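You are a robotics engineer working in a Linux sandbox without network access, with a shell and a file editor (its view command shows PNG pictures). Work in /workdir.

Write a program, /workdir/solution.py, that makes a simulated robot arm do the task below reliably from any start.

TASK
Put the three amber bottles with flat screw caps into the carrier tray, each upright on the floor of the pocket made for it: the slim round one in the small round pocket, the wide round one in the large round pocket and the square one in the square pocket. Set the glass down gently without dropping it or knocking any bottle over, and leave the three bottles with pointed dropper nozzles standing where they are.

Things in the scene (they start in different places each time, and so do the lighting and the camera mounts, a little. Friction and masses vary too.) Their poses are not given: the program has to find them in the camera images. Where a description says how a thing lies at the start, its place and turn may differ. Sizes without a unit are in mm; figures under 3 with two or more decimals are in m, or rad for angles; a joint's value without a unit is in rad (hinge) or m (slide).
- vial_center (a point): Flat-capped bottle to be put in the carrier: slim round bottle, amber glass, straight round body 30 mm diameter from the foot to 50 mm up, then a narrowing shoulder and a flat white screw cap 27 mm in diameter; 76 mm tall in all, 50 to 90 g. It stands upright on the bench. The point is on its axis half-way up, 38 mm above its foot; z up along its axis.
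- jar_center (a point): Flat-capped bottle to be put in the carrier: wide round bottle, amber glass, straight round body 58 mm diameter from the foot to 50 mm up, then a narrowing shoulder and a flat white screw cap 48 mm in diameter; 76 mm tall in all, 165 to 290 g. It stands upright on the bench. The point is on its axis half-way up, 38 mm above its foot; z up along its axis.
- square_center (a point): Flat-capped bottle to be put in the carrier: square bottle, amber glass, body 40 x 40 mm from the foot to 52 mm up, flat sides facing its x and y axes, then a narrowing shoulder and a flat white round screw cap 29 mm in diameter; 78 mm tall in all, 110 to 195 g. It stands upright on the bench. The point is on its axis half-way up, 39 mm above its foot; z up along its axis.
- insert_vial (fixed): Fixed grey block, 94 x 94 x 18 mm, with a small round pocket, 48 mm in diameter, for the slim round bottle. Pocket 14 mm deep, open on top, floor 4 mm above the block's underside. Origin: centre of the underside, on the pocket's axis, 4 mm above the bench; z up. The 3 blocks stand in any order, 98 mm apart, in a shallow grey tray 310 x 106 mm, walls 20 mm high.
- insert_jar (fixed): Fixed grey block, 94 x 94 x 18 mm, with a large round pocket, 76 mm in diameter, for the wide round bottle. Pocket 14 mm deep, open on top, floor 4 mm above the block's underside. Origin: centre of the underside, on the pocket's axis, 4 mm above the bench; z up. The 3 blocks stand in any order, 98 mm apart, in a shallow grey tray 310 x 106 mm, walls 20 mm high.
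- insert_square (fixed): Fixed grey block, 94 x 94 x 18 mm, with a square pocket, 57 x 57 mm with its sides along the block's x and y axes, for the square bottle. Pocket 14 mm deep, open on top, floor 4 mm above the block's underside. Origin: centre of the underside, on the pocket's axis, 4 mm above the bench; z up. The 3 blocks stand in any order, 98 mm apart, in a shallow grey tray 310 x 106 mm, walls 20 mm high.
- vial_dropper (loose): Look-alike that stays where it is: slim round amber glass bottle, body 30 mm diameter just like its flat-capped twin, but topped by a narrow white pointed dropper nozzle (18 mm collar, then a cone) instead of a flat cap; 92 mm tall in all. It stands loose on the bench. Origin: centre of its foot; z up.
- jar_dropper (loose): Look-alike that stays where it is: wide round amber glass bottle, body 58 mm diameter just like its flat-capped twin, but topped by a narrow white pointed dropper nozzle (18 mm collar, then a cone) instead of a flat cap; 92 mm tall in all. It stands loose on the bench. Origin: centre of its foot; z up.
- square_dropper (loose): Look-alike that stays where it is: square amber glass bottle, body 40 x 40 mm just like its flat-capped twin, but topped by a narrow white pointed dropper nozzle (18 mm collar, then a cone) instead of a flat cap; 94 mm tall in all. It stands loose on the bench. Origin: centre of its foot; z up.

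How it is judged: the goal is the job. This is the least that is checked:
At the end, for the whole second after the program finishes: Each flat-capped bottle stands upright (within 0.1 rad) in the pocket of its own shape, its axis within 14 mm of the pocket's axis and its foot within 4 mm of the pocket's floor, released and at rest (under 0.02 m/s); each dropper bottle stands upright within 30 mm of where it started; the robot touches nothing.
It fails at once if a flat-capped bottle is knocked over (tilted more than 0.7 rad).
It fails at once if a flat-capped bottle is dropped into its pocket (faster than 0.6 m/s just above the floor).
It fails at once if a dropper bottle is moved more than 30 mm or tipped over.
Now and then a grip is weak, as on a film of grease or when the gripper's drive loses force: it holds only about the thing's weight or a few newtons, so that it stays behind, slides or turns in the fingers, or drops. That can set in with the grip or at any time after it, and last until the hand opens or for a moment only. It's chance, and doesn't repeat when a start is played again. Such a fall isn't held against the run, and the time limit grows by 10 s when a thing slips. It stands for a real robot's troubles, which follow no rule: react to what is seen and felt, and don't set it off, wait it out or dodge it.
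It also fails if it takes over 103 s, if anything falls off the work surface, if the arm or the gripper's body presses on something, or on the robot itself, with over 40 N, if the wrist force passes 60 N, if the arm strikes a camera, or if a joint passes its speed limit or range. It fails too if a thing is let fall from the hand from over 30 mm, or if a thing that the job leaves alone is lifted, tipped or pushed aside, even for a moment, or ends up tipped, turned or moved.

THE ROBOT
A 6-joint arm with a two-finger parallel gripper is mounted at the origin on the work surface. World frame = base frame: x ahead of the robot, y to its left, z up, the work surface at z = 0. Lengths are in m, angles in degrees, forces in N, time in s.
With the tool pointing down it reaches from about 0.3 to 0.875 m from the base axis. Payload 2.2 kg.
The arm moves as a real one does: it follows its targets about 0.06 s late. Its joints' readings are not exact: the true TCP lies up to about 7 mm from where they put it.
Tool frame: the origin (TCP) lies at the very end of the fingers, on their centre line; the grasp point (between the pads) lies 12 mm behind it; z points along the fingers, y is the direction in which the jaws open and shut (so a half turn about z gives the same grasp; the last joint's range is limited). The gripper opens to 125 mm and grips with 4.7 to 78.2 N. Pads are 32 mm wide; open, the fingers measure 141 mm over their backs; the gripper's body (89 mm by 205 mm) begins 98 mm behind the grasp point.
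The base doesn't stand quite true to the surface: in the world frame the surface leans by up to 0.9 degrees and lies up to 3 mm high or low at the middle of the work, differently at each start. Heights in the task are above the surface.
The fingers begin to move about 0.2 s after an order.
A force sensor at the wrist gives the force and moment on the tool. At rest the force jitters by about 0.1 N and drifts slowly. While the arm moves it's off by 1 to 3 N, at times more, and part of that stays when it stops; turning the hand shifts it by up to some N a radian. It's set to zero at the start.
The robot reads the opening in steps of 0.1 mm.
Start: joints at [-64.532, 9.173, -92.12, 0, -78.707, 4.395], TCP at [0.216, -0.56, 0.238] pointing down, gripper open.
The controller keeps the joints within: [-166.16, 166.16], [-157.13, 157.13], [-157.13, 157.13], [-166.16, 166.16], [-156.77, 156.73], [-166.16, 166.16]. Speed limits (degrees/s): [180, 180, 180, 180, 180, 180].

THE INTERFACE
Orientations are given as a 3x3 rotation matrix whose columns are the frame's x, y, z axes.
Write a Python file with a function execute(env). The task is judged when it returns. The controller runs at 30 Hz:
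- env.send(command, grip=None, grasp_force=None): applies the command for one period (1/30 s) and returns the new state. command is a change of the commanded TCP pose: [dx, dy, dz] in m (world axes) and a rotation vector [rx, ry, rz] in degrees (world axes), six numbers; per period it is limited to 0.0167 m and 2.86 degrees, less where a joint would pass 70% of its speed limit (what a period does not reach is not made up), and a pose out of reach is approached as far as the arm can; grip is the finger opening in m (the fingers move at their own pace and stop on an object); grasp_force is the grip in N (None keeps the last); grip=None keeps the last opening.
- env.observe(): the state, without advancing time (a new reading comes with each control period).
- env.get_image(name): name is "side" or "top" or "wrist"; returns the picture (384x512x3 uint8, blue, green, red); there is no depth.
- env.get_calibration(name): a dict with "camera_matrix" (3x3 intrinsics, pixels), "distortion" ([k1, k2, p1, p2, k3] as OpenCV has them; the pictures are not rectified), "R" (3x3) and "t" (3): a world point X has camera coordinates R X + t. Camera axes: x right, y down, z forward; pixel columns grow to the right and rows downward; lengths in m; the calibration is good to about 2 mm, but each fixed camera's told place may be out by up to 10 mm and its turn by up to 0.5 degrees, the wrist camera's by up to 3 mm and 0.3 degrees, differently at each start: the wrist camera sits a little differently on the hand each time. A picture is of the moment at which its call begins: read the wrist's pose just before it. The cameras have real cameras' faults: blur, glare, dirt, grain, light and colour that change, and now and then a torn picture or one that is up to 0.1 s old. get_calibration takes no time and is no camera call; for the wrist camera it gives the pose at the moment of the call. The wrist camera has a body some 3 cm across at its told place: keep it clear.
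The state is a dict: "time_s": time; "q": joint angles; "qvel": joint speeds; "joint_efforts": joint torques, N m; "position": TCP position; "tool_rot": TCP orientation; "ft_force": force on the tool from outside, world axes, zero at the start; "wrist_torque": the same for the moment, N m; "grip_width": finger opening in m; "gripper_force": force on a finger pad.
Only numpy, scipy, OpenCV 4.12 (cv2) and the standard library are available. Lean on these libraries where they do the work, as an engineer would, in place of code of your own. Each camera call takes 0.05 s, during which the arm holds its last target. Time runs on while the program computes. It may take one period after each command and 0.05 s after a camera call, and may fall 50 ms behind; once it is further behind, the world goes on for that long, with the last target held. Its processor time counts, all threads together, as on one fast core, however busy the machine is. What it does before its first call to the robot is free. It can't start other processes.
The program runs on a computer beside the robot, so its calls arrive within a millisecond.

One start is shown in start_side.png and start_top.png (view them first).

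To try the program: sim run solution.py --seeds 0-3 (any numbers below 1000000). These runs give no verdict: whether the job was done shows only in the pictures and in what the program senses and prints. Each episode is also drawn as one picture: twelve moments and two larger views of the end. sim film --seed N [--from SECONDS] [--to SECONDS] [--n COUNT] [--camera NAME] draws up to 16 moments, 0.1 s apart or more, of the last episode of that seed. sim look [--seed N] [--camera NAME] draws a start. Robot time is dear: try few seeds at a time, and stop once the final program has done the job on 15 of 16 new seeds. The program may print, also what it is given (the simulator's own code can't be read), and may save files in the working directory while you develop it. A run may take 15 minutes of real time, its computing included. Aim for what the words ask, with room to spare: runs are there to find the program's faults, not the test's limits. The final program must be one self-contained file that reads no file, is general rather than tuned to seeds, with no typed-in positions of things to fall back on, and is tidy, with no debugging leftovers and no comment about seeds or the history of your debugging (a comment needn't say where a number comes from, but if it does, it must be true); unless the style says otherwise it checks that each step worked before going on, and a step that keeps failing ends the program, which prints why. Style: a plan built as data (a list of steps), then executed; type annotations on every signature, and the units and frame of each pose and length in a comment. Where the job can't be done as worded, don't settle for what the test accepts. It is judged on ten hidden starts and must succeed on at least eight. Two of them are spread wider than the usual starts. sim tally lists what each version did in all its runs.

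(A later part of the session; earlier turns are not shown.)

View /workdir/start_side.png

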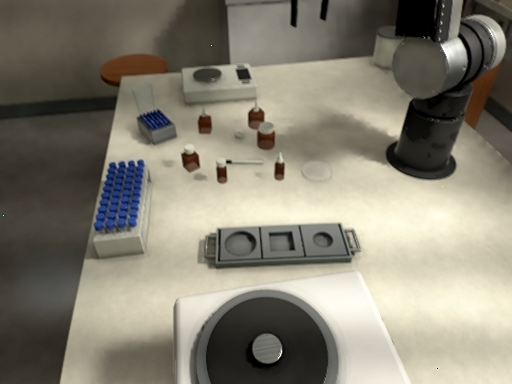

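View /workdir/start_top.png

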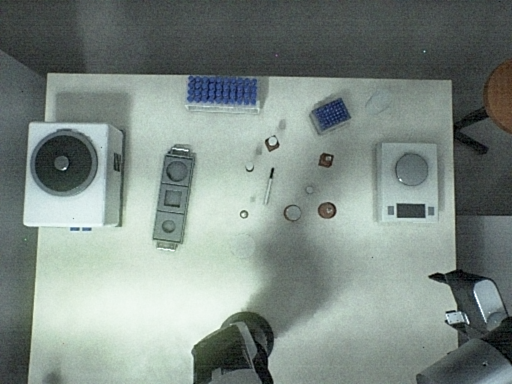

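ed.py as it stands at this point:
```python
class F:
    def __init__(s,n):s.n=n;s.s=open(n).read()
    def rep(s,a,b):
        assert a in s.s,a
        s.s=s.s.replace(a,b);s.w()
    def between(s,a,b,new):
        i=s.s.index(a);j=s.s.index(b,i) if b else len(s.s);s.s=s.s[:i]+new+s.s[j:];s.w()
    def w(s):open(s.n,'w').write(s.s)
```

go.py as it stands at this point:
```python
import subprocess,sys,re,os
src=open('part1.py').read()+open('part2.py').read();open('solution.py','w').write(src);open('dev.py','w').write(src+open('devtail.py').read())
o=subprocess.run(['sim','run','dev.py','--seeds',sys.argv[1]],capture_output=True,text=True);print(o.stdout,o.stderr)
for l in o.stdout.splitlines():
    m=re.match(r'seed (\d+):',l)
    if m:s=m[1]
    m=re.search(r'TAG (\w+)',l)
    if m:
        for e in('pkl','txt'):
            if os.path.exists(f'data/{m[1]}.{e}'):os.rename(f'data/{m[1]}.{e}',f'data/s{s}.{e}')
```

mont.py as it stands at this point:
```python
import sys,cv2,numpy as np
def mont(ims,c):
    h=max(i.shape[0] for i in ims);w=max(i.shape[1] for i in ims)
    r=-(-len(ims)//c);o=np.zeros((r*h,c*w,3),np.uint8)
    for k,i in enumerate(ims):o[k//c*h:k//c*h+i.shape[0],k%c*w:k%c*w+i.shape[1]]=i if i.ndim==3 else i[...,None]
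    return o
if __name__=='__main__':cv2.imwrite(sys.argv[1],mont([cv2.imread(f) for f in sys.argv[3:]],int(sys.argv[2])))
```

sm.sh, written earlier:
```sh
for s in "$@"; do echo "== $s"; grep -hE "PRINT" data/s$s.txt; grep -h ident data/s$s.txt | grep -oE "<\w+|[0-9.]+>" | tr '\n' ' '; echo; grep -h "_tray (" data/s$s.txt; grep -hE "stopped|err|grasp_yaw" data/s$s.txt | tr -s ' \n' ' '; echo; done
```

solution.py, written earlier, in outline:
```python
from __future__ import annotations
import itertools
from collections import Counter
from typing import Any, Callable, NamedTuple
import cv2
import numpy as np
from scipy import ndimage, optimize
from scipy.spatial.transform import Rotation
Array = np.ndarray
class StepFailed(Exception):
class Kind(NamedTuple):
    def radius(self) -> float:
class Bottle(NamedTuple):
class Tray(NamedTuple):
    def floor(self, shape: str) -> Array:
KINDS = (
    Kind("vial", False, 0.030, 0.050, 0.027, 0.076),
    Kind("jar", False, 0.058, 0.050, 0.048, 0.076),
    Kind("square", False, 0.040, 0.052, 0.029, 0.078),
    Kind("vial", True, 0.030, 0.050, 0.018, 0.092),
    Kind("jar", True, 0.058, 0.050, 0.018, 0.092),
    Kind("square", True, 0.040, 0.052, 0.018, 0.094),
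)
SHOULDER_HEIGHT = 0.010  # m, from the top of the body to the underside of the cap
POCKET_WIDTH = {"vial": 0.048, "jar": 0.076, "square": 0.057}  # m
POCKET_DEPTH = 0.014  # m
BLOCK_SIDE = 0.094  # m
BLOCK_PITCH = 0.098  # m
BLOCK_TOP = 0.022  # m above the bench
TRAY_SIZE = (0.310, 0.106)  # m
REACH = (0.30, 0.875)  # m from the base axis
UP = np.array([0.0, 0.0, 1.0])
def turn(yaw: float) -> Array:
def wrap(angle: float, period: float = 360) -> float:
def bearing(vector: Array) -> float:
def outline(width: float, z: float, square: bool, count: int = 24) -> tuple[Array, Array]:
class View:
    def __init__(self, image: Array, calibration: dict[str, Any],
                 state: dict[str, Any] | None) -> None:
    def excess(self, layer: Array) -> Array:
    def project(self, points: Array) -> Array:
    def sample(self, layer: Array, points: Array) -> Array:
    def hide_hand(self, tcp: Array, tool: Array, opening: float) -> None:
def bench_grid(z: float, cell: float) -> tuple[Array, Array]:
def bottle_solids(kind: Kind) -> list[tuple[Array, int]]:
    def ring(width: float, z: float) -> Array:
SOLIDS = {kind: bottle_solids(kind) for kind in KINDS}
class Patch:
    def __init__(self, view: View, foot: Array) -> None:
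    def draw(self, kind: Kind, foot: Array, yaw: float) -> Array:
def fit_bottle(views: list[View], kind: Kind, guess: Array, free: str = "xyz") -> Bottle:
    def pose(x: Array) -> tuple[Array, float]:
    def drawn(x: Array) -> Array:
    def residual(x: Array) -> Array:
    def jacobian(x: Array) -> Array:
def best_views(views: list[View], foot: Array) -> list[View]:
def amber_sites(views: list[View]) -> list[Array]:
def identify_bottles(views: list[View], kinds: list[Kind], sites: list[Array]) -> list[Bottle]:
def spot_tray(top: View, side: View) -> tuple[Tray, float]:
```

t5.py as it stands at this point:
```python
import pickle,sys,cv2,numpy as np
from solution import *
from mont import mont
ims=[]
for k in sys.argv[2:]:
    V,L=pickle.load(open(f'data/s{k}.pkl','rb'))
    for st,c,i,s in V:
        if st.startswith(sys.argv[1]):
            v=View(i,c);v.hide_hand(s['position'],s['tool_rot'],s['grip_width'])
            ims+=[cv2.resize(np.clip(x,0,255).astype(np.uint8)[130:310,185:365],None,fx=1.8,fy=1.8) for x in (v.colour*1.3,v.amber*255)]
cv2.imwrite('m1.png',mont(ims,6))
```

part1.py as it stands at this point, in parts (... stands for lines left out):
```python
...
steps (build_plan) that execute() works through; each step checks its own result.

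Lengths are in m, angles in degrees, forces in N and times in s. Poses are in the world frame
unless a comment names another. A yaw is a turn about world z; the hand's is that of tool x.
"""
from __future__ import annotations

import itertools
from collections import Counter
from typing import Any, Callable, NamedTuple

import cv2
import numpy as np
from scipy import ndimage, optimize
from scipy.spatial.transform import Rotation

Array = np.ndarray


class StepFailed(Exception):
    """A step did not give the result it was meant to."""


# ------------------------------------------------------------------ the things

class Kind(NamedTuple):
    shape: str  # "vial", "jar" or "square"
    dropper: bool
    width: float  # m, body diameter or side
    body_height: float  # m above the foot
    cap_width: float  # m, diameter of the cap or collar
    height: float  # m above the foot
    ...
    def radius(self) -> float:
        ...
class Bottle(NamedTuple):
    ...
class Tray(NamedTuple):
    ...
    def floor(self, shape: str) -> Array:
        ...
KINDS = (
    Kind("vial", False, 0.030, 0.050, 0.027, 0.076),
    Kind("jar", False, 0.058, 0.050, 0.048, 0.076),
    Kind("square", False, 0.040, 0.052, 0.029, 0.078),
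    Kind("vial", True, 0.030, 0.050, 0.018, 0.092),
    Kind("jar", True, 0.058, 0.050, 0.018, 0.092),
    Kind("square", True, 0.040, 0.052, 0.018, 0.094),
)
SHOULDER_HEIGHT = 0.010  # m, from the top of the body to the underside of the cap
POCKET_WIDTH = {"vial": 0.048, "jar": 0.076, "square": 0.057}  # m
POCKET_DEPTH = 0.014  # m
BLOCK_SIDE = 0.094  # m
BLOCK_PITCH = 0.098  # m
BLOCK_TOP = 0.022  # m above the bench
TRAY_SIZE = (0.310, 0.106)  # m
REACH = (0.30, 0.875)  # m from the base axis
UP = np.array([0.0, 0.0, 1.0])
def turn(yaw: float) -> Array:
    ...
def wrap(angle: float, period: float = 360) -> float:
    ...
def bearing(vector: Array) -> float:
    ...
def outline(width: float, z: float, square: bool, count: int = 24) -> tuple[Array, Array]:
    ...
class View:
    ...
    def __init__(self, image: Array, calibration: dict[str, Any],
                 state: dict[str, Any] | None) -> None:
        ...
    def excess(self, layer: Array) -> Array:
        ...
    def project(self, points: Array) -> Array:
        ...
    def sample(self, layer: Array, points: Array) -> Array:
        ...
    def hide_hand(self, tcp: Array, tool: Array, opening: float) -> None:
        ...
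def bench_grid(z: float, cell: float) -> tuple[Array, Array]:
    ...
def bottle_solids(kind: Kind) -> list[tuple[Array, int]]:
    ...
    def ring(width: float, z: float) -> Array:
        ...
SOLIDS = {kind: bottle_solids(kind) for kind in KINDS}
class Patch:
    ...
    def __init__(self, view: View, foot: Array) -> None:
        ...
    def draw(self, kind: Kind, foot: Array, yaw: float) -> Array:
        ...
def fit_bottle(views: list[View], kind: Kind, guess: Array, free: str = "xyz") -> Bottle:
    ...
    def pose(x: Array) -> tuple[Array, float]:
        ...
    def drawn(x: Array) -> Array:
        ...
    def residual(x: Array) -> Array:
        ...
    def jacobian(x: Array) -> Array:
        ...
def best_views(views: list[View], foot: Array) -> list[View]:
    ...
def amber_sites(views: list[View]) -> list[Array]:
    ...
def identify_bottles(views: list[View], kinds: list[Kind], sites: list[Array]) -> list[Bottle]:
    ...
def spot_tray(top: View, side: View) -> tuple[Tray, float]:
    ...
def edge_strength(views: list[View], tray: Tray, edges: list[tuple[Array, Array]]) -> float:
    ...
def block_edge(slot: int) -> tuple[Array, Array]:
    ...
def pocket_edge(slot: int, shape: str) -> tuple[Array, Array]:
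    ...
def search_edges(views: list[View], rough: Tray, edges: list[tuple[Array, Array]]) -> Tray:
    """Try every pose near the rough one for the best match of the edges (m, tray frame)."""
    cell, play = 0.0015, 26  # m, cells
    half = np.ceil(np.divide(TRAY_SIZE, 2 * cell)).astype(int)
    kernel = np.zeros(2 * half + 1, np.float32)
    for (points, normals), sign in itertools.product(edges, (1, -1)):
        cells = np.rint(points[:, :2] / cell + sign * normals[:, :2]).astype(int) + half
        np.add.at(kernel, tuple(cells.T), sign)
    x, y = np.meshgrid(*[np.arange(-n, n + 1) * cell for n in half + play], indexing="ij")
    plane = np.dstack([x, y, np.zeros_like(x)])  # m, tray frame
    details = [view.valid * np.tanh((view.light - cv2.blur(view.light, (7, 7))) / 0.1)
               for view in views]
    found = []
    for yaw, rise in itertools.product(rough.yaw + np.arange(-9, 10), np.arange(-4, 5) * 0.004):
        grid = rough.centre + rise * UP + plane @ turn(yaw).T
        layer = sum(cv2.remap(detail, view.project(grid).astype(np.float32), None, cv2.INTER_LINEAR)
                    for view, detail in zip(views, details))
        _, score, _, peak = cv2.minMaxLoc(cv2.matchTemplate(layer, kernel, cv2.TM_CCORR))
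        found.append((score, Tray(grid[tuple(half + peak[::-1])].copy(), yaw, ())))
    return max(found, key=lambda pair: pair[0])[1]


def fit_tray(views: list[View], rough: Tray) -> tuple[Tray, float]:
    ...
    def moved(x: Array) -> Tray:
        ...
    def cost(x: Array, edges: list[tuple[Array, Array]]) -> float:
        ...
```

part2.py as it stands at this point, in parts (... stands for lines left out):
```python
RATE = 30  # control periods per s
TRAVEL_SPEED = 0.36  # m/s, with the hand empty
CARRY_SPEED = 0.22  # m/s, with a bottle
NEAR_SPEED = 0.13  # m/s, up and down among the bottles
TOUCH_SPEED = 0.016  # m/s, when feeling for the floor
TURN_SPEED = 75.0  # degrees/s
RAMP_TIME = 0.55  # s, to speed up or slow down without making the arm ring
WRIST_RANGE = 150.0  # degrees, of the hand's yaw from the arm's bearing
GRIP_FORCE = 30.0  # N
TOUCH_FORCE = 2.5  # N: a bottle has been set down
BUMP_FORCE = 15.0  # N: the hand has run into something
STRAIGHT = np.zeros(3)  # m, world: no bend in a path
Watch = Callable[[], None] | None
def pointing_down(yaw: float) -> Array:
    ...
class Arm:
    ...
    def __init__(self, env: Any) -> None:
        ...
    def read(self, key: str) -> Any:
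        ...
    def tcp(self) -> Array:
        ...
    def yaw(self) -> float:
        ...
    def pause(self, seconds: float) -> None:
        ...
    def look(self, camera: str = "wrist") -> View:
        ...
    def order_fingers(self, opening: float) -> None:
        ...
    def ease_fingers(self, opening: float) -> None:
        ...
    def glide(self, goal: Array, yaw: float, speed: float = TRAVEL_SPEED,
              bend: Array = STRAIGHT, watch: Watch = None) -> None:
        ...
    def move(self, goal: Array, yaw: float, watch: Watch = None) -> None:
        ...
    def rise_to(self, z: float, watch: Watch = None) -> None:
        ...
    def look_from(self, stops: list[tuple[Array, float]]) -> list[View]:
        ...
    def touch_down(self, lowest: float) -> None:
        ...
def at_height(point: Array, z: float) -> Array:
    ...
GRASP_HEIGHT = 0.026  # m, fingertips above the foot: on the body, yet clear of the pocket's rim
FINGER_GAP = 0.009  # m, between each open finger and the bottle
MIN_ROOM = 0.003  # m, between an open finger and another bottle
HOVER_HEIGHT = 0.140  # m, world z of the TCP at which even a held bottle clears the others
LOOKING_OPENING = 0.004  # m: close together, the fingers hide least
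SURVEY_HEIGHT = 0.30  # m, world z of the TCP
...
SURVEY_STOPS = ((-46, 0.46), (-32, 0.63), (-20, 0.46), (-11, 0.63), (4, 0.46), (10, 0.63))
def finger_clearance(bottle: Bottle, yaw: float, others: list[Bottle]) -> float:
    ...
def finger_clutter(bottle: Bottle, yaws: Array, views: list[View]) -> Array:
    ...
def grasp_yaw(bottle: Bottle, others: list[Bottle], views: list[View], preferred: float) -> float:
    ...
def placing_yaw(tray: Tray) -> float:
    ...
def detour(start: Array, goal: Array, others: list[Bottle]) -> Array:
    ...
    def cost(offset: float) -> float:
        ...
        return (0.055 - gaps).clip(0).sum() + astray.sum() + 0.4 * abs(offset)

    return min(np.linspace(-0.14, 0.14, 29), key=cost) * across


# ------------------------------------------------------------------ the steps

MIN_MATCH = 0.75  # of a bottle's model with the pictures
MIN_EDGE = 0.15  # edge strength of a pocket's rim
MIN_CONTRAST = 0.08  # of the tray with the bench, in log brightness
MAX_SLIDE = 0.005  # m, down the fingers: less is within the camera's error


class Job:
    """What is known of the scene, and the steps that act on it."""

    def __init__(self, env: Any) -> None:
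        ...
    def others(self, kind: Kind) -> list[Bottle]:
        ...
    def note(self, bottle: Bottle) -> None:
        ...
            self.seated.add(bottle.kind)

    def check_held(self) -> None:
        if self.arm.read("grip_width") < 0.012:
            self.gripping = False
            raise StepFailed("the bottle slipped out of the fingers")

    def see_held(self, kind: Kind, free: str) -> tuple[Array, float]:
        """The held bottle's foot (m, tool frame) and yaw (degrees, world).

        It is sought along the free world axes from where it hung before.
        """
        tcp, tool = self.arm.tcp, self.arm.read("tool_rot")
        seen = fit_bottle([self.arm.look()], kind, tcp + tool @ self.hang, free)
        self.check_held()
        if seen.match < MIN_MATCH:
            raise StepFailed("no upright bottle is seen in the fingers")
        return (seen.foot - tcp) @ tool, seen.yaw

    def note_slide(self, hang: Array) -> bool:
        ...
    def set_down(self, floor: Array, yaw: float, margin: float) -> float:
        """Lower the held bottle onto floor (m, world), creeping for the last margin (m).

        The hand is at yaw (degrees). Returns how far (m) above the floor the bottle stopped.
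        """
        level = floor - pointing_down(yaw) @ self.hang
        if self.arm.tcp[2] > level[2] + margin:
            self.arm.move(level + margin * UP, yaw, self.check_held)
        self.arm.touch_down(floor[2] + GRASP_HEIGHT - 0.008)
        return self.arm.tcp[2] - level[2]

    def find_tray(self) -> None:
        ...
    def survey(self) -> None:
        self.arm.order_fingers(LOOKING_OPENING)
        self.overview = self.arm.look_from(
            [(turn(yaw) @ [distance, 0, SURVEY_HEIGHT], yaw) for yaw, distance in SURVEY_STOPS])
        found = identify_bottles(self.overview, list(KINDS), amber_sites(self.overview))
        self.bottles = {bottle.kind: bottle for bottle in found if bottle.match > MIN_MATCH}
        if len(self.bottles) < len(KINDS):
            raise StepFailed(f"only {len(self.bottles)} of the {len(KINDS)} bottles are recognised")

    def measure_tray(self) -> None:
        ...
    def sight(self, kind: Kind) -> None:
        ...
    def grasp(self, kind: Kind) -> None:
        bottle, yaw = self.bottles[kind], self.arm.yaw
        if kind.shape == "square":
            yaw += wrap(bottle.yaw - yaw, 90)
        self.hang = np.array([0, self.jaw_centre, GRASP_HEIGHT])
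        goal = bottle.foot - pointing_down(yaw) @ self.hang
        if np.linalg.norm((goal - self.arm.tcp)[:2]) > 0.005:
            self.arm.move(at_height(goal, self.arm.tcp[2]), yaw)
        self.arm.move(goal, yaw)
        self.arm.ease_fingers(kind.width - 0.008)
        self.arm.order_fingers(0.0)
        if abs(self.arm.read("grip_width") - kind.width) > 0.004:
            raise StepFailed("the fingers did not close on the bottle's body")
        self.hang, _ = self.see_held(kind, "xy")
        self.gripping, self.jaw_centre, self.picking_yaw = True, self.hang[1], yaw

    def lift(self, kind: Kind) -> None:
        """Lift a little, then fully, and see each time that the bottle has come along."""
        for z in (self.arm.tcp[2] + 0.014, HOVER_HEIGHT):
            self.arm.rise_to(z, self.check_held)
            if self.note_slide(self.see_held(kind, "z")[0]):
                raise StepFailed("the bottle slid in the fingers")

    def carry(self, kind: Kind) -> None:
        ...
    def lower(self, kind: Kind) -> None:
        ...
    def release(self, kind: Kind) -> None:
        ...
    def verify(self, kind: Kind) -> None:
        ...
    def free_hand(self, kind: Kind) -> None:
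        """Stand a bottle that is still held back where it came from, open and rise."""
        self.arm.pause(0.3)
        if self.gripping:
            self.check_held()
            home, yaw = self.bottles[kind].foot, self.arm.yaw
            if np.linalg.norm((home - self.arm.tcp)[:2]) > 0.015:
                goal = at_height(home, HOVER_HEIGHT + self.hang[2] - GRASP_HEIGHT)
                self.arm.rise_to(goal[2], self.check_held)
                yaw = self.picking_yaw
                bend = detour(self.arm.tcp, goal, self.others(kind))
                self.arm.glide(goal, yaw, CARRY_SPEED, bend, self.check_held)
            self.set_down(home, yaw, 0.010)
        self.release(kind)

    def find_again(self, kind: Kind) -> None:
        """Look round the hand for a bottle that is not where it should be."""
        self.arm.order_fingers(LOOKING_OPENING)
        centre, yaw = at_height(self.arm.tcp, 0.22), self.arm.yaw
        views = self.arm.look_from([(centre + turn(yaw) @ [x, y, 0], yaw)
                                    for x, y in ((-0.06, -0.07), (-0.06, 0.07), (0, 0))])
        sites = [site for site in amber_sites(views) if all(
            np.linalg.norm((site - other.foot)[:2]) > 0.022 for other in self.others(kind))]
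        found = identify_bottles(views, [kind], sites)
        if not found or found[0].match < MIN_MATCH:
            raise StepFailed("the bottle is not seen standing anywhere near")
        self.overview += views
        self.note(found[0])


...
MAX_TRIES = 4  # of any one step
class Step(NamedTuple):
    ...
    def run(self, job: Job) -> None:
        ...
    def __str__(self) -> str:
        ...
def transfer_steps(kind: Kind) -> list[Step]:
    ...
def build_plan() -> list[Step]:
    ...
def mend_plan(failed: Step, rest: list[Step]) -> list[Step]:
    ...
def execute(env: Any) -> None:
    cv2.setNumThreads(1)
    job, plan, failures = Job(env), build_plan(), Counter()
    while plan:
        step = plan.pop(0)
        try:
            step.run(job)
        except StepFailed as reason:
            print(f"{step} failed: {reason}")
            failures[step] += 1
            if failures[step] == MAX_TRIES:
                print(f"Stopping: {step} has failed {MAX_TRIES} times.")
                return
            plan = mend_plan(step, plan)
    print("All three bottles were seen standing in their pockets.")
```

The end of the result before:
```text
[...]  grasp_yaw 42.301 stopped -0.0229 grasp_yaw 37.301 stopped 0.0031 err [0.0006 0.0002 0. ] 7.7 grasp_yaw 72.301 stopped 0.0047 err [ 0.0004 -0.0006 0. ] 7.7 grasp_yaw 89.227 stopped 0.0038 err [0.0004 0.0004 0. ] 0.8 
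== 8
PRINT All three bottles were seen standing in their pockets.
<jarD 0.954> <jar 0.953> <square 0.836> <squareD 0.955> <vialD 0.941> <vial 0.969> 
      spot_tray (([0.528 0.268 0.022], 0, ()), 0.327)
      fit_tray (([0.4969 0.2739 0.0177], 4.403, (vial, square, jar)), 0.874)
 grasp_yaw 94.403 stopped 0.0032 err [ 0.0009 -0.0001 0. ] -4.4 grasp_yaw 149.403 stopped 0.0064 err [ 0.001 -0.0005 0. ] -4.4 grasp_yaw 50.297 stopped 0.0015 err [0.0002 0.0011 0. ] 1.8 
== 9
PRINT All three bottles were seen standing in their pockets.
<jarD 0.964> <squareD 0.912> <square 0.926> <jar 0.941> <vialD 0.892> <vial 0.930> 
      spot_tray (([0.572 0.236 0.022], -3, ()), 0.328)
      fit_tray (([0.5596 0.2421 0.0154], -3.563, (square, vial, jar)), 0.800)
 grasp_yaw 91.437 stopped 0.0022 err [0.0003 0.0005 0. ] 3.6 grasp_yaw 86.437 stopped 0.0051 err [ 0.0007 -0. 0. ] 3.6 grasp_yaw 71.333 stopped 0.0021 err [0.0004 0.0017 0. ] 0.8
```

```bash
cd /workdir; sed -n 7,40p data/s4.txt; grep -A12 "lift vial" data/s4.txt | head -16; grep -A10 "lift jar" data/s7.txt | head -12; python3 - <<'E'
import pickle,numpy as np
for k in (4,7):
    V,L=pickle.load(open(f'data/s{k}.pkl','rb'));prev=None
    for i,(st,s) in enumerate(L):
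        if st.startswith('free') and prev!=st:
            print('--',k,st)
            for a,b in L[i-36:i+110:5]:print('%.2f %s z%.1f F%.1f w%.1f g%.1f'%(b['time_s'],a,b['position'][2]*1e3,b['ft_force'][2],b['grip_width']*1e3,b['gripper_force']))
        prev=st
E
sim tally
```

```text
16.6 sight jar w 0.0040
      grasp_yaw 40.929
      fit_bottle <jar [ 0.5155 -0.0978 -0.0011] 0.000 0.979>
      fit_bottle <jarD [ 0.5151 -0.0985 -0.0195] 0.000 0.563>
19.8 grasp jar w 0.0760
      fit_bottle <jar [ 0.514  -0.1004 -0.0018] 0.000 0.984>
      hang [-0.0022  0.0014  0.026 ]
22.4 lift jar w 0.0572
      fit_bottle <jar [ 0.5142 -0.1004 -0.0021] 0.000 0.979>
      hang [-0.0022  0.0013  0.0407]
PRINT lift (jar) failed: the bottle slid in the fingers
23.4 free_hand jar w 0.0571
23.7 set_down  w 0.0571
      stopped -0.0228
25.1 release jar w 0.0572
27.5 sight jar w 0.0760
      grasp_yaw 35.929
      fit_bottle <jar [ 0.5145 -0.0998 -0.0011] 0.000 0.980>
      fit_bottle <jarD [ 0.5143 -0.1002 -0.0172] 0.000 0.568>
29.9 grasp jar w 0.0760
      fit_bottle <jar [ 0.5139 -0.1    -0.0015] 0.000 0.983>
      hang [-0.0005  0.0014  0.026 ]
32.6 lift jar w 0.0573
      fit_bottle <jar [ 0.5138 -0.1002  0.0129] 0.000 0.983>
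      hang [-0.0005  0.0014  0.0259]
      fit_bottle <jar [ 0.5136 -0.1001  0.1139] 0.000 0.983>
      hang [-0.0005  0.0014  0.0256]
35.2 carry jar w 0.0573
      detour [-0.  0.  0.]
37.9 lower jar w 0.0573
      fit_bottle <jar [0.6292 0.3328 0.1124] 0.000 0.962>
      hang [-0.0005  0.0014  0.027 ]
38.1 set_down  w 0.0573
      stopped 0.0024
49.9 lift vial w 0.0296
      fit_bottle <vial [ 0.5856 -0.2378 -0.0011] 0.000 0.972>
      hang [0.0002 0.0019 0.0399]
PRINT lift (vial) failed: the bottle slid in the fingers
50.9 free_hand vial w 0.0295
51.1 set_down  w 0.0295
      stopped -0.0219
52.6 release vial w 0.0296
55.0 sight vial w 0.0480
      grasp_yaw 95.929
      fit_bottle <vial [ 0.5846 -0.2364 -0.0006] 0.000 0.975>
      fit_bottle <vialD [ 0.5848 -0.2363 -0.0156] 0.000 0.866>
57.5 grasp vial w 0.0480
--
60.1 lift vial w 0.0293
      fit_bottle <vial [ 0.5847 -0.2371  0.0142] 0.000 0.973>
22.3 lift jar w 0.0573
      fit_bottle <jar [ 0.6123 -0.0067 -0.0001] 0.000 0.993>
      hang [-0.      0.001   0.0409]
PRINT lift (jar) failed: the bottle slid in the fingers
23.3 free_hand jar w 0.0570
23.6 set_down  w 0.0570
      stopped -0.0229
25.0 release jar w 0.0573
27.4 sight jar w 0.0760
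      grasp_yaw 37.301
      fit_bottle <jar [ 0.6125 -0.0062  0.001 ] 0.000 0.978>
--
-- 4 free_hand jar
21.90 grasp jar z24.3 F1.3 w57.5 g24.4
22.07 grasp jar z24.3 F0.4 w57.4 g30.0
22.23 grasp jar z24.2 F-0.1 w57.2 g9.5
22.55 lift jar z24.4 F-1.0 w57.2 g9.5
22.72 lift jar z28.5 F-0.9 w57.2 g9.5
22.88 lift jar z36.2 F-0.3 w57.2 g9.5
23.05 lift jar z38.6 F-0.1 w57.1 g9.5
23.22 lift jar z38.6 F-0.8 w57.1 g9.5
23.53 free_hand jar z38.7 F0.1 w57.1 g9.5
23.70 set_down  z38.6 F0.9 w57.1 g9.5
23.87 set_down  z36.8 F1.1 w57.2 g9.5
24.03 set_down  z34.3 F1.5 w57.2 g9.5
24.20 set_down  z31.2 F1.1 w57.2 g9.5
24.37 set_down  z28.3 F1.2 w57.2 g9.5
24.53 set_down  z25.5 F1.0 w57.2 g9.5
24.70 set_down  z22.7 F1.2 w57.2 g9.5
24.87 set_down  z20.1 F1.2 w57.2 g9.5
25.03 set_down  z17.4 F0.9 w57.2 g9.5
25.20 release jar z15.6 F-0.1 w57.2 g9.5
25.37 release jar z15.5 F0.1 w59.5 g0.0
25.53 release jar z15.5 F-0.0 w68.5 g0.0
25.70 release jar z15.6 F0.1 w75.5 g0.0
25.87 release jar z15.6 F0.0 w76.0 g0.0
26.03 release jar z16.0 F-0.3 w76.0 g0.0
26.20 release jar z24.2 F-1.4 w76.0 g0.0
26.37 release jar z45.3 F-0.5 w76.0 g0.0
26.53 release jar z67.3 F-0.4 w76.0 g0.0
26.70 release jar z88.4 F0.1 w76.0 g0.0
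26.87 release jar z109.7 F-0.0 w76.0 g0.0
27.03 release jar z129.8 F0.6 w76.0 g0.0
-- 4 free_hand vial
49.38 grasp vial z24.5 F0.2 w29.5 g17.4
49.55 grasp vial z24.5 F0.1 w29.5 g16.8
49.72 grasp vial z24.4 F0.2 w29.6 g4.1
50.03 lift vial z24.4 F-0.0 w29.6 g4.1
50.20 lift vial z28.0 F-0.7 w29.6 g4.1
50.37 lift vial z36.4 F-0.4 w29.6 g4.1
50.53 lift vial z38.8 F0.0 w29.5 g4.1
50.70 lift vial z38.7 F-0.3 w29.5 g4.1
51.02 free_hand vial z38.8 F-0.8 w29.5 g4.1
51.18 set_down  z38.7 F-0.1 w29.5 g4.1
51.35 set_down  z36.8 F0.2 w29.6 g4.1
51.52 set_down  z34.4 F0.4 w29.6 g4.1
51.68 set_down  z31.3 F0.3 w29.6 g4.1
51.85 set_down  z28.4 F0.7 w29.6 g4.1
52.02 set_down  z25.6 F0.4 w29.6 g4.1
52.18 set_down  z22.9 F0.4 w29.6 g4.1
52.35 set_down  z20.2 F0.4 w29.6 g4.1
52.52 set_down  z17.5 F0.5 w29.6 g4.1
52.68 release vial z15.1 F-0.0 w29.6 g4.1
52.85 release vial z15.2 F0.0 w30.4 g0.1
53.02 release vial z15.2 F0.1 w38.9 g0.0
53.18 release vial z15.2 F0.1 w47.1 g0.0
53.35 release vial z15.2 F0.1 w47.9 g0.0
53.52 release vial z15.2 F-0.0 w48.0 g0.0
53.68 release vial z20.8 F-1.2 w48.0 g0.0
53.85 release vial z40.3 F-0.2 w48.0 g0.0
54.02 release vial z63.0 F0.1 w48.0 g0.0
54.18 release vial z84.0 F-1.0 w48.0 g0.0
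54.35 release vial z105.3 F-0.4 w48.0 g0.0
54.52 release vial z126.2 F0.1 w48.0 g0.0
-- 7 free_hand jar
21.83 grasp jar z26.4 F1.3 w57.4 g5.2
22.00 grasp jar z26.4 F0.4 w57.2 g30.0
22.17 grasp jar z26.4 F0.4 w57.3 g12.4
22.48 lift jar z26.4 F-0.6 w57.3 g12.3
22.65 lift jar z30.3 F-1.6 w57.3 g12.3
22.82 lift jar z38.2 F-0.6 w57.2 g12.3
22.98 lift jar z40.7 F-0.3 w57.1 g12.3
23.15 lift jar z40.7 F-1.0 w57.1 g12.3
23.47 free_hand jar z40.8 F-1.1 w57.0 g12.3
23.63 set_down  z40.8 F-0.0 w57.0 g12.3
23.80 set_down  z39.1 F1.1 w57.1 g12.3
23.97 set_down  z36.7 F1.5 w57.2 g12.3
24.13 set_down  z33.5 F1.4 w57.2 g12.3
24.30 set_down  z30.5 F1.9 w57.3 g12.3
24.47 set_down  z27.6 F1.6 w57.3 g12.3
24.63 set_down  z24.9 F1.5 w57.3 g12.3
24.80 set_down  z22.2 F1.6 w57.3 g12.3
24.97 set_down  z19.5 F1.5 w57.3 g12.3
25.13 release jar z17.7 F0.2 w57.3 g12.3
25.30 release jar z17.6 F0.1 w59.6 g0.0
25.47 release jar z17.6 F0.3 w68.5 g0.0
25.63 release jar z17.6 F0.3 w75.5 g0.0
25.80 release jar z17.6 F0.5 w76.0 g0.0
25.97 release jar z18.0 F-0.4 w76.0 g0.0
26.13 release jar z26.1 F-1.5 w76.0 g0.0
26.30 release jar z47.1 F-0.1 w76.0 g0.0
26.47 release jar z68.7 F-0.3 w76.0 g0.0
26.63 release jar z89.4 F0.7 w76.0 g0.0
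26.80 release jar z110.3 F-0.2 w76.0 g0.0
26.97 release jar z130.1 F0.0 w76.0 g0.0
version 1, p0.py: 1 runs, on seeds 0; peak wrist force 0 N, highest fall 0 mm, largest shift of a thing to be left alone 0 mm
version 2, p1.py: 3 runs, on seeds 0,4,9; peak wrist force 3 N, highest fall 0 mm, largest shift of a thing to be left alone 0 mm
version 3, dev.py: 2 runs, on seeds 0-1; peak wrist force 10 N, highest fall 0 mm, largest shift of a thing to be left alone 0 mm
version 4, dev.py: 4 runs, on seeds 0-3; peak wrist force 15 N, highest fall 0 mm, largest shift of a thing to be left alone 0 mm
version 5, dev.py: 6 runs, on seeds 4-9; peak wrist force 13 N, highest fall 0 mm, largest shift of a thing to be left alone 0 mm
The program as it stands hasn't run.
```

```bash
cd /workdir; python3 - <<'E'
import pickle,numpy as np
for k in range(10):
    V,L=pickle.load(open(f'data/s{k}.pkl','rb'))
    ends=[round(L[i][1]['gripper_force'],1) for i in range(len(L)-1) if L[i][0].startswith('grasp') and L[i+1][0]!=L[i][0]]
    print(k,'min carry force %.1f'%min(s['gripper_force'] for st,s in L if st.startswith('carry')),'min lift %.1f'%min(s['gripper_force'] for st,s in L if st.startswith('lift')),ends)
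from ed import F
f=F('part1.py')
f.rep("cell, play = 0.0015, 26","cell, play = 0.0015, 40")
f=F('part2.py')
f.rep("MIN_MATCH = 0.75  # of a bottle's model with the pictures","MIN_MATCH = 0.78  # of a bottle's model with near pictures\nMIN_SURVEY_MATCH = 0.65  # the same for the survey's distant ones")
f.rep("if bottle.match > MIN_MATCH}","if bottle.match > MIN_SURVEY_MATCH}")
f.rep("MAX_SLIDE =","MIN_PAD_FORCE = 0.7 * GRIP_FORCE  # N\nMAX_SLIDE =")
f.rep('''    def see_held(''','''    def check_firm(self) -> None:
        self.check_held()
        if self.arm.read("gripper_force") < MIN_PAD_FORCE:
            raise StepFailed("the grip is weak")

    def see_held(''')
f.between("        if self.arm.tcp[2] > level[2] + margin:","        return self.arm.tcp[2] - level[2]",'''        width = self.arm.read("grip_width")

        def check_width() -> None:
            if self.arm.read("grip_width") < width - 0.002:
                raise Slid

        if self.arm.tcp[2] > level[2] + margin:
            try:
                self.arm.move(level + margin * UP, yaw, check_width)
            except Slid:  # the foot now hangs lower than was seen, so creep all the way
                self.arm.pause(0.4)
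        self.check_held()
        self.arm.touch_down(floor[2] + GRASP_HEIGHT - 0.006)
        self.check_held()
''')
f.rep('''        self.arm.order_fingers(0.0)
''','''        self.arm.order_fingers(0.0)
        self.arm.pause(0.25)
''')
f.rep('''        self.hang, _ = self.see_held(kind, "xy")''','''        self.check_firm()
        self.hang, _ = self.see_held(kind, "xy")''')
f.rep("self.arm.rise_to(z, self.check_held)","self.arm.rise_to(z, self.check_firm)")
f.rep('''        self.arm.pause(0.3)
        if self.gripping:
            self.check_held()
''','''        self.arm.pause(0.3)
        if self.gripping and self.arm.read("grip_width") > EMPTY_WIDTH:
''')
f.rep('''        if self.arm.read("grip_width") < 0.012:
            self.gripping = False
''','''        if self.arm.read("grip_width") < EMPTY_WIDTH:
''')
f.rep("MAX_SLIDE =","EMPTY_WIDTH = 0.012  # m: fingers closer than this hold no part of a bottle\nMAX_SLIDE =")
f.rep('''            if failures[step] == MAX_TRIES:
                print(f"Stopping: {step} has failed {MAX_TRIES} times.")
                return''','''            if failures[step] == MAX_TRIES:
                print(f"Stopping: {step} has failed {MAX_TRIES} times.")
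                if job.gripping:
                    with contextlib.suppress(StepFailed):
                        job.free_hand(step.kind)
                return''')
f.rep('''        found = identify_bottles(views, [kind], sites)
''','''        levels = (0, BLOCK_TOP)  # m: it may stand on the bench or on the tray
        found = identify_bottles(views, [kind], [site + z * UP for site in sites for z in levels])
''')
f=F('part1.py')
f.rep("import itertools\n","import contextlib\nimport itertools\n")
f.rep('''it was meant to."""
''','''it was meant to."""


class Slid(Exception):
    """The held bottle's body has slid out from between the pads."""
''')
E
cp devtail.py devtail0.py; cat >> devtail.py <<'E'
def _once(n,shape):
    f=getattr(Job,n);done=[]
    def g(s,k):
        if k.shape==shape and not done:done.append(1);raise StepFailed('(pretended, to exercise recovery)')
        return f(s,k)
    g.__name__=n;setattr(Job,n,g)
_once('verify','jar');_once('lower','vial')
E
python3 go.py 3; cp devtail0.py devtail.py; grep -A3 find_again data/s3.txt; bash sm.sh 3
```

```text
0 min carry force 30.0 min lift 30.0 [30.0, 30.0, 30.0]
1 min carry force 29.7 min lift 29.7 [30.0, 30.0, 29.7]
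2 min carry force 29.9 min lift 29.9 [30.0, 30.0, 29.9]
3 min carry force 30.0 min lift 30.0 [30.0, 30.0, 30.0]
4 min carry force 29.9 min lift 4.1 [9.5, 30.0, 4.1, 29.9, 29.9]
5 min carry force 29.9 min lift 29.9 [30.0, 30.0, 29.9]
6 min carry force 29.8 min lift 29.8 [30.0, 30.0, 29.8]
7 min carry force 30.0 min lift 12.3 [12.4, 30.0, 30.0, 30.0]
8 min carry force 29.9 min lift 29.9 [30.0, 30.0, 29.9]
9 min carry force 29.9 min lift 8.0 [30.0, 30.0, 29.9]
seed 3: stopped at 113.01 s: out of time (113.01 s, 4.89 s of it while the program computed)
  peaks (forces smoothed over 0.04 s; joint_speed as a share of its limit): {'wrist_N': 9.11, 'joint_speed': 0.32}
  printed:
    TAG 619a19
    verify (jar) failed: (pretended, to exercise recovery)
    grasp (vial) failed: the grip is weak
    grasp (vial) failed: the grip is weak
    lower (vial) failed: (pretended, to exercise recovery)
seed 3 drawn, picture: /workdir/pics/film_17_3.png
1 run
 
33.6 find_again jar w 0.0760
      identify_bottles (<jar [0.5248 0.2394 0.0154] 0.000 0.882>)
37.6 sight jar w 0.0040
      grasp_yaw 76.767
--
83.0 find_again vial w 0.0480
      identify_bottles (<vial [0.5336 0.1288 0.0024] 0.000 0.962>)
87.1 sight vial w 0.0040
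      grasp_yaw 76.767
== 3
PRINT verify (jar) failed: (pretended, to exercise recovery)
PRINT grasp (vial) failed: the grip is weak
PRINT grasp (vial) failed: the grip is weak
PRINT lower (vial) failed: (pretended, to exercise recovery)
<jarD 0.972> <squareD 0.955> <square 0.959> <jar 0.947> <vialD 0.937> <vial 0.970> <jar 0.882> <vial 0.962> 
      spot_tray (([0.404 0.248 0.022], -15, ()), 0.327)
      fit_tray (([0.4285 0.2594 0.0165], -13.233, (square, vial, jar)), 0.857)
 grasp_yaw 31.767 stopped 0.0069 grasp_yaw 76.767 stopped 0.0088 err [-0.0007 -0.0018 0. ] 13.2 grasp_yaw 66.767 grasp_yaw 71.767 grasp_yaw 71.767 stopped -0.0003 grasp_yaw 76.767 stopped 0.0045 err [0.0005 0.0008 0. ] 13.2 grasp_yaw 64.808
```

```bash
cd /workdir; sed -n 7,135p data/s3.txt | grep -v "D \["; python3 - <<'E'
import pickle,numpy as np
V,L=pickle.load(open(f'data/s3.pkl','rb'))
prev=None
for st,s in L:
    if st.split()[0] in('grasp','lift','free_hand','carry') and 'vial' in st:
        if st!=prev:print('\n',st,s['time_s'],end=': ')
        if s['gripper_force']>0:print('%.0f'%s['gripper_force'],end=' ')
    prev=st
V,L=pickle.load(open(f'data/s9.pkl','rb'));print([(st,round(s['time_s'],2),round(s['gripper_force'])) for st,s in L if st.startswith('lift') and s['gripper_force']<28])
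import cv2
from solution import *
from mont import mont
V,L=pickle.load(open(f'data/s3.pkl','rb'));ims=[]
vs=[View(i,c,s) for st,c,i,s in V if st=='find_again jar']
cv2.imwrite('m1.png',mont([v.colour.astype(np.uint8) for v in vs]+[(v.amber*255).astype(np.uint8) for v in vs],3))
print(amber_sites(vs),fit_bottle(vs,KINDS[1],np.array([.524,.237,.004])))
E
```

View /workdir/m1.png

```text
16.4 sight jar w 0.0040
      grasp_yaw 31.767
      fit_bottle <jar [ 0.4985 -0.0895 -0.0027] 0.000 0.984>
19.4 grasp jar w 0.0760
22.2 check_firm  w 0.0575
      fit_bottle <jar [ 0.4984 -0.0905 -0.0032] 0.000 0.991>
      hang [-0.0002  0.0011  0.026 ]
22.3 lift jar w 0.0575
22.4 check_firm  w 0.0575
22.4 check_firm  w 0.0575
22.4 check_firm  w 0.0575
22.4 check_firm  w 0.0575
22.5 check_firm  w 0.0575
22.5 check_firm  w 0.0575
22.6 check_firm  w 0.0575
22.6 check_firm  w 0.0575
22.6 check_firm  w 0.0575
22.6 check_firm  w 0.0575
22.7 check_firm  w 0.0575
22.7 check_firm  w 0.0575
22.8 check_firm  w 0.0575
22.8 check_firm  w 0.0575
22.8 check_firm  w 0.0575
22.9 check_firm  w 0.0575
22.9 check_firm  w 0.0575
22.9 check_firm  w 0.0575
22.9 check_firm  w 0.0575
23.0 check_firm  w 0.0575
      fit_bottle <jar [ 0.4985 -0.0907  0.0082] 0.000 0.992>
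      hang [-0.0002  0.0011  0.0289]
23.3 check_firm  w 0.0571
23.4 check_firm  w 0.0571
23.4 check_firm  w 0.0571
23.4 check_firm  w 0.0571
23.5 check_firm  w 0.0571
23.5 check_firm  w 0.0571
23.5 check_firm  w 0.0571
23.6 check_firm  w 0.0571
23.6 check_firm  w 0.0571
23.6 check_firm  w 0.0571
23.7 check_firm  w 0.0571
23.7 check_firm  w 0.0571
23.7 check_firm  w 0.0571
23.8 check_firm  w 0.0571
23.8 check_firm  w 0.0571
23.8 check_firm  w 0.0571
23.9 check_firm  w 0.0571
23.9 check_firm  w 0.0571
23.9 check_firm  w 0.0571
24.0 check_firm  w 0.0571
24.0 check_firm  w 0.0571
24.0 check_firm  w 0.0571
24.1 check_firm  w 0.0571
24.1 check_firm  w 0.0571
24.1 check_firm  w 0.0571
24.2 check_firm  w 0.0571
24.2 check_firm  w 0.0571
24.2 check_firm  w 0.0571
24.3 check_firm  w 0.0571
24.3 check_firm  w 0.0571
24.3 check_firm  w 0.0571
24.4 check_firm  w 0.0571
24.4 check_firm  w 0.0571
24.4 check_firm  w 0.0571
24.5 check_firm  w 0.0571
24.5 check_firm  w 0.0571
24.5 check_firm  w 0.0571
24.6 check_firm  w 0.0571
24.6 check_firm  w 0.0571
24.6 check_firm  w 0.0571
      fit_bottle <jar [ 0.4981 -0.0905  0.1104] 0.000 0.992>
      hang [-0.0002  0.0011  0.0291]
24.9 carry jar w 0.0571
      detour [-0.1097  0.0084  0.    ]
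27.8 lower jar w 0.0571
      fit_bottle <jar [0.5237 0.2369 0.1114] 0.000 0.977>
      hang [-0.0002  0.0012  0.0284]
27.9 set_down  w 0.0571
      stopped 0.0069
30.5 release jar w 0.0571
PRINT verify (jar) failed: (pretended, to exercise recovery)
32.8 free_hand jar w 0.0760
33.1 release jar w 0.0760
33.6 find_again jar w 0.0760
      identify_bottles (<jar [0.5248 0.2394 0.0154] 0.000 0.882>)
37.6 sight jar w 0.0040
      grasp_yaw 76.767
      fit_bottle <jar [0.525  0.2395 0.0117] 0.000 0.920>
40.2 grasp jar w 0.0760
42.9 check_firm  w 0.0571
      fit_bottle <jar [0.526  0.2397 0.0113] 0.000 0.955>
      hang [0.0004 0.002  0.026 ]
43.0 lift jar w 0.0571
43.0 check_firm  w 0.0571
43.1 check_firm  w 0.0571
43.1 check_firm  w 0.0571
43.1 check_firm  w 0.0571
43.2 check_firm  w 0.0571
43.2 check_firm  w 0.0571
43.2 check_firm  w 0.0571
43.3 check_firm  w 0.0571
43.3 check_firm  w 0.0571
43.3 check_firm  w 0.0571
43.4 check_firm  w 0.0571
43.4 check_firm  w 0.0571
43.4 check_firm  w 0.0571
43.5 check_firm  w 0.0571
43.5 check_firm  w 0.0571
43.5 check_firm  w 0.0571
43.6 check_firm  w 0.0571
43.6 check_firm  w 0.0571
43.6 check_firm  w 0.0571
43.7 check_firm  w 0.0571
      fit_bottle <jar [0.5257 0.2398 0.0274] 0.000 0.981>
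      hang [0.0004 0.002  0.0243]
44.0 check_firm  w 0.0571
44.1 check_firm  w 0.0571
44.1 check_firm  w 0.0571
44.1 check_firm  w 0.0571
44.2 check_firm  w 0.0571
44.2 check_firm  w 0.0571
44.2 check_firm  w 0.0571
44.3 check_firm  w 0.0571
44.3 check_firm  w 0.0571
44.3 check_firm  w 0.0571
44.4 check_firm  w 0.0571
44.4 check_firm  w 0.0571

 grasp vial 53.9: 16 30 30 30 30 30 18 16 15 15 15 15 15 15 15 15 15 15 15 
 free_hand vial 56.6: 15 15 15 15 15 15 15 15 15 
 grasp vial 61.6667: 0 18 30 30 30 30 18 13 12 12 12 12 12 12 12 12 12 12 12 12 
 free_hand vial 64.3667: 12 12 12 12 12 12 12 12 12 
 grasp vial 69.4333: 0 18 30 30 30 30 30 30 30 30 30 30 30 30 30 30 30 30 30 30 
 lift vial 72.3167: 30 
 carry vial 74.95: 30 30 30 30 30 30 30 30 30 30 30 30 30 30 30 30 30 30 30 30 30 30 30 30 30 30 30 30 30 30 30 30 30 30 30 30 30 30 30 30 30 30 30 30 30 30 30 30 
 free_hand vial 76.55: 30 30 30 30 30 30 30 30 30 30 30 30 30 30 30 30 30 30 30 30 30 30 30 30 30 30 30 30 30 30 30 30 30 30 30 30 30 30 30 30 30 30 30 30 30 30 30 30 30 30 30 30 30 30 30 30 30 
 grasp vial 89.675: 0 0 17 30 30 30 30 30 30 30 30 30 30 30 30 30 30 30 30 30 30 
 lift vial 92.525: 30 
 carry vial 95.1583: 30 30 30 30 30 30 30 30 30 30 30 30 30 30 30 30 30 30 30 30 30 30 30 30 30 30 30 30 30 30 30 30 30 30 30 30 30 30 30 30 30 30 30 30 30 30 30 [('lift vial', 39.78, 13), ('lift vial', 39.82, 9), ('lift vial', 39.85, 8), ('lift vial', 39.88, 8), ('lift vial', 40.07, 8), ('lift vial', 40.1, 8), ('lift vial', 40.13, 8), ('lift vial', 40.17, 8), ('lift vial', 40.2, 8), ('lift vial', 40.23, 8), ('lift vial', 40.27, 8), ('lift vial', 40.3, 8), ('lift vial', 40.33, 8), ('lift vial', 40.37, 8)]
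[array([0.524, 0.244, 0.   ]), array([0.496, 0.072, 0.   ]), array([0.536, 0.132, 0.   ])] Bottle(kind=Kind(shape='jar', dropper=False, width=0.058, body_height=0.05, cap_width=0.048, height=0.076), foot=array([0.52480643, 0.23913834, 0.01176497]), yaw=0.0, match=0.8836379647254944)
```

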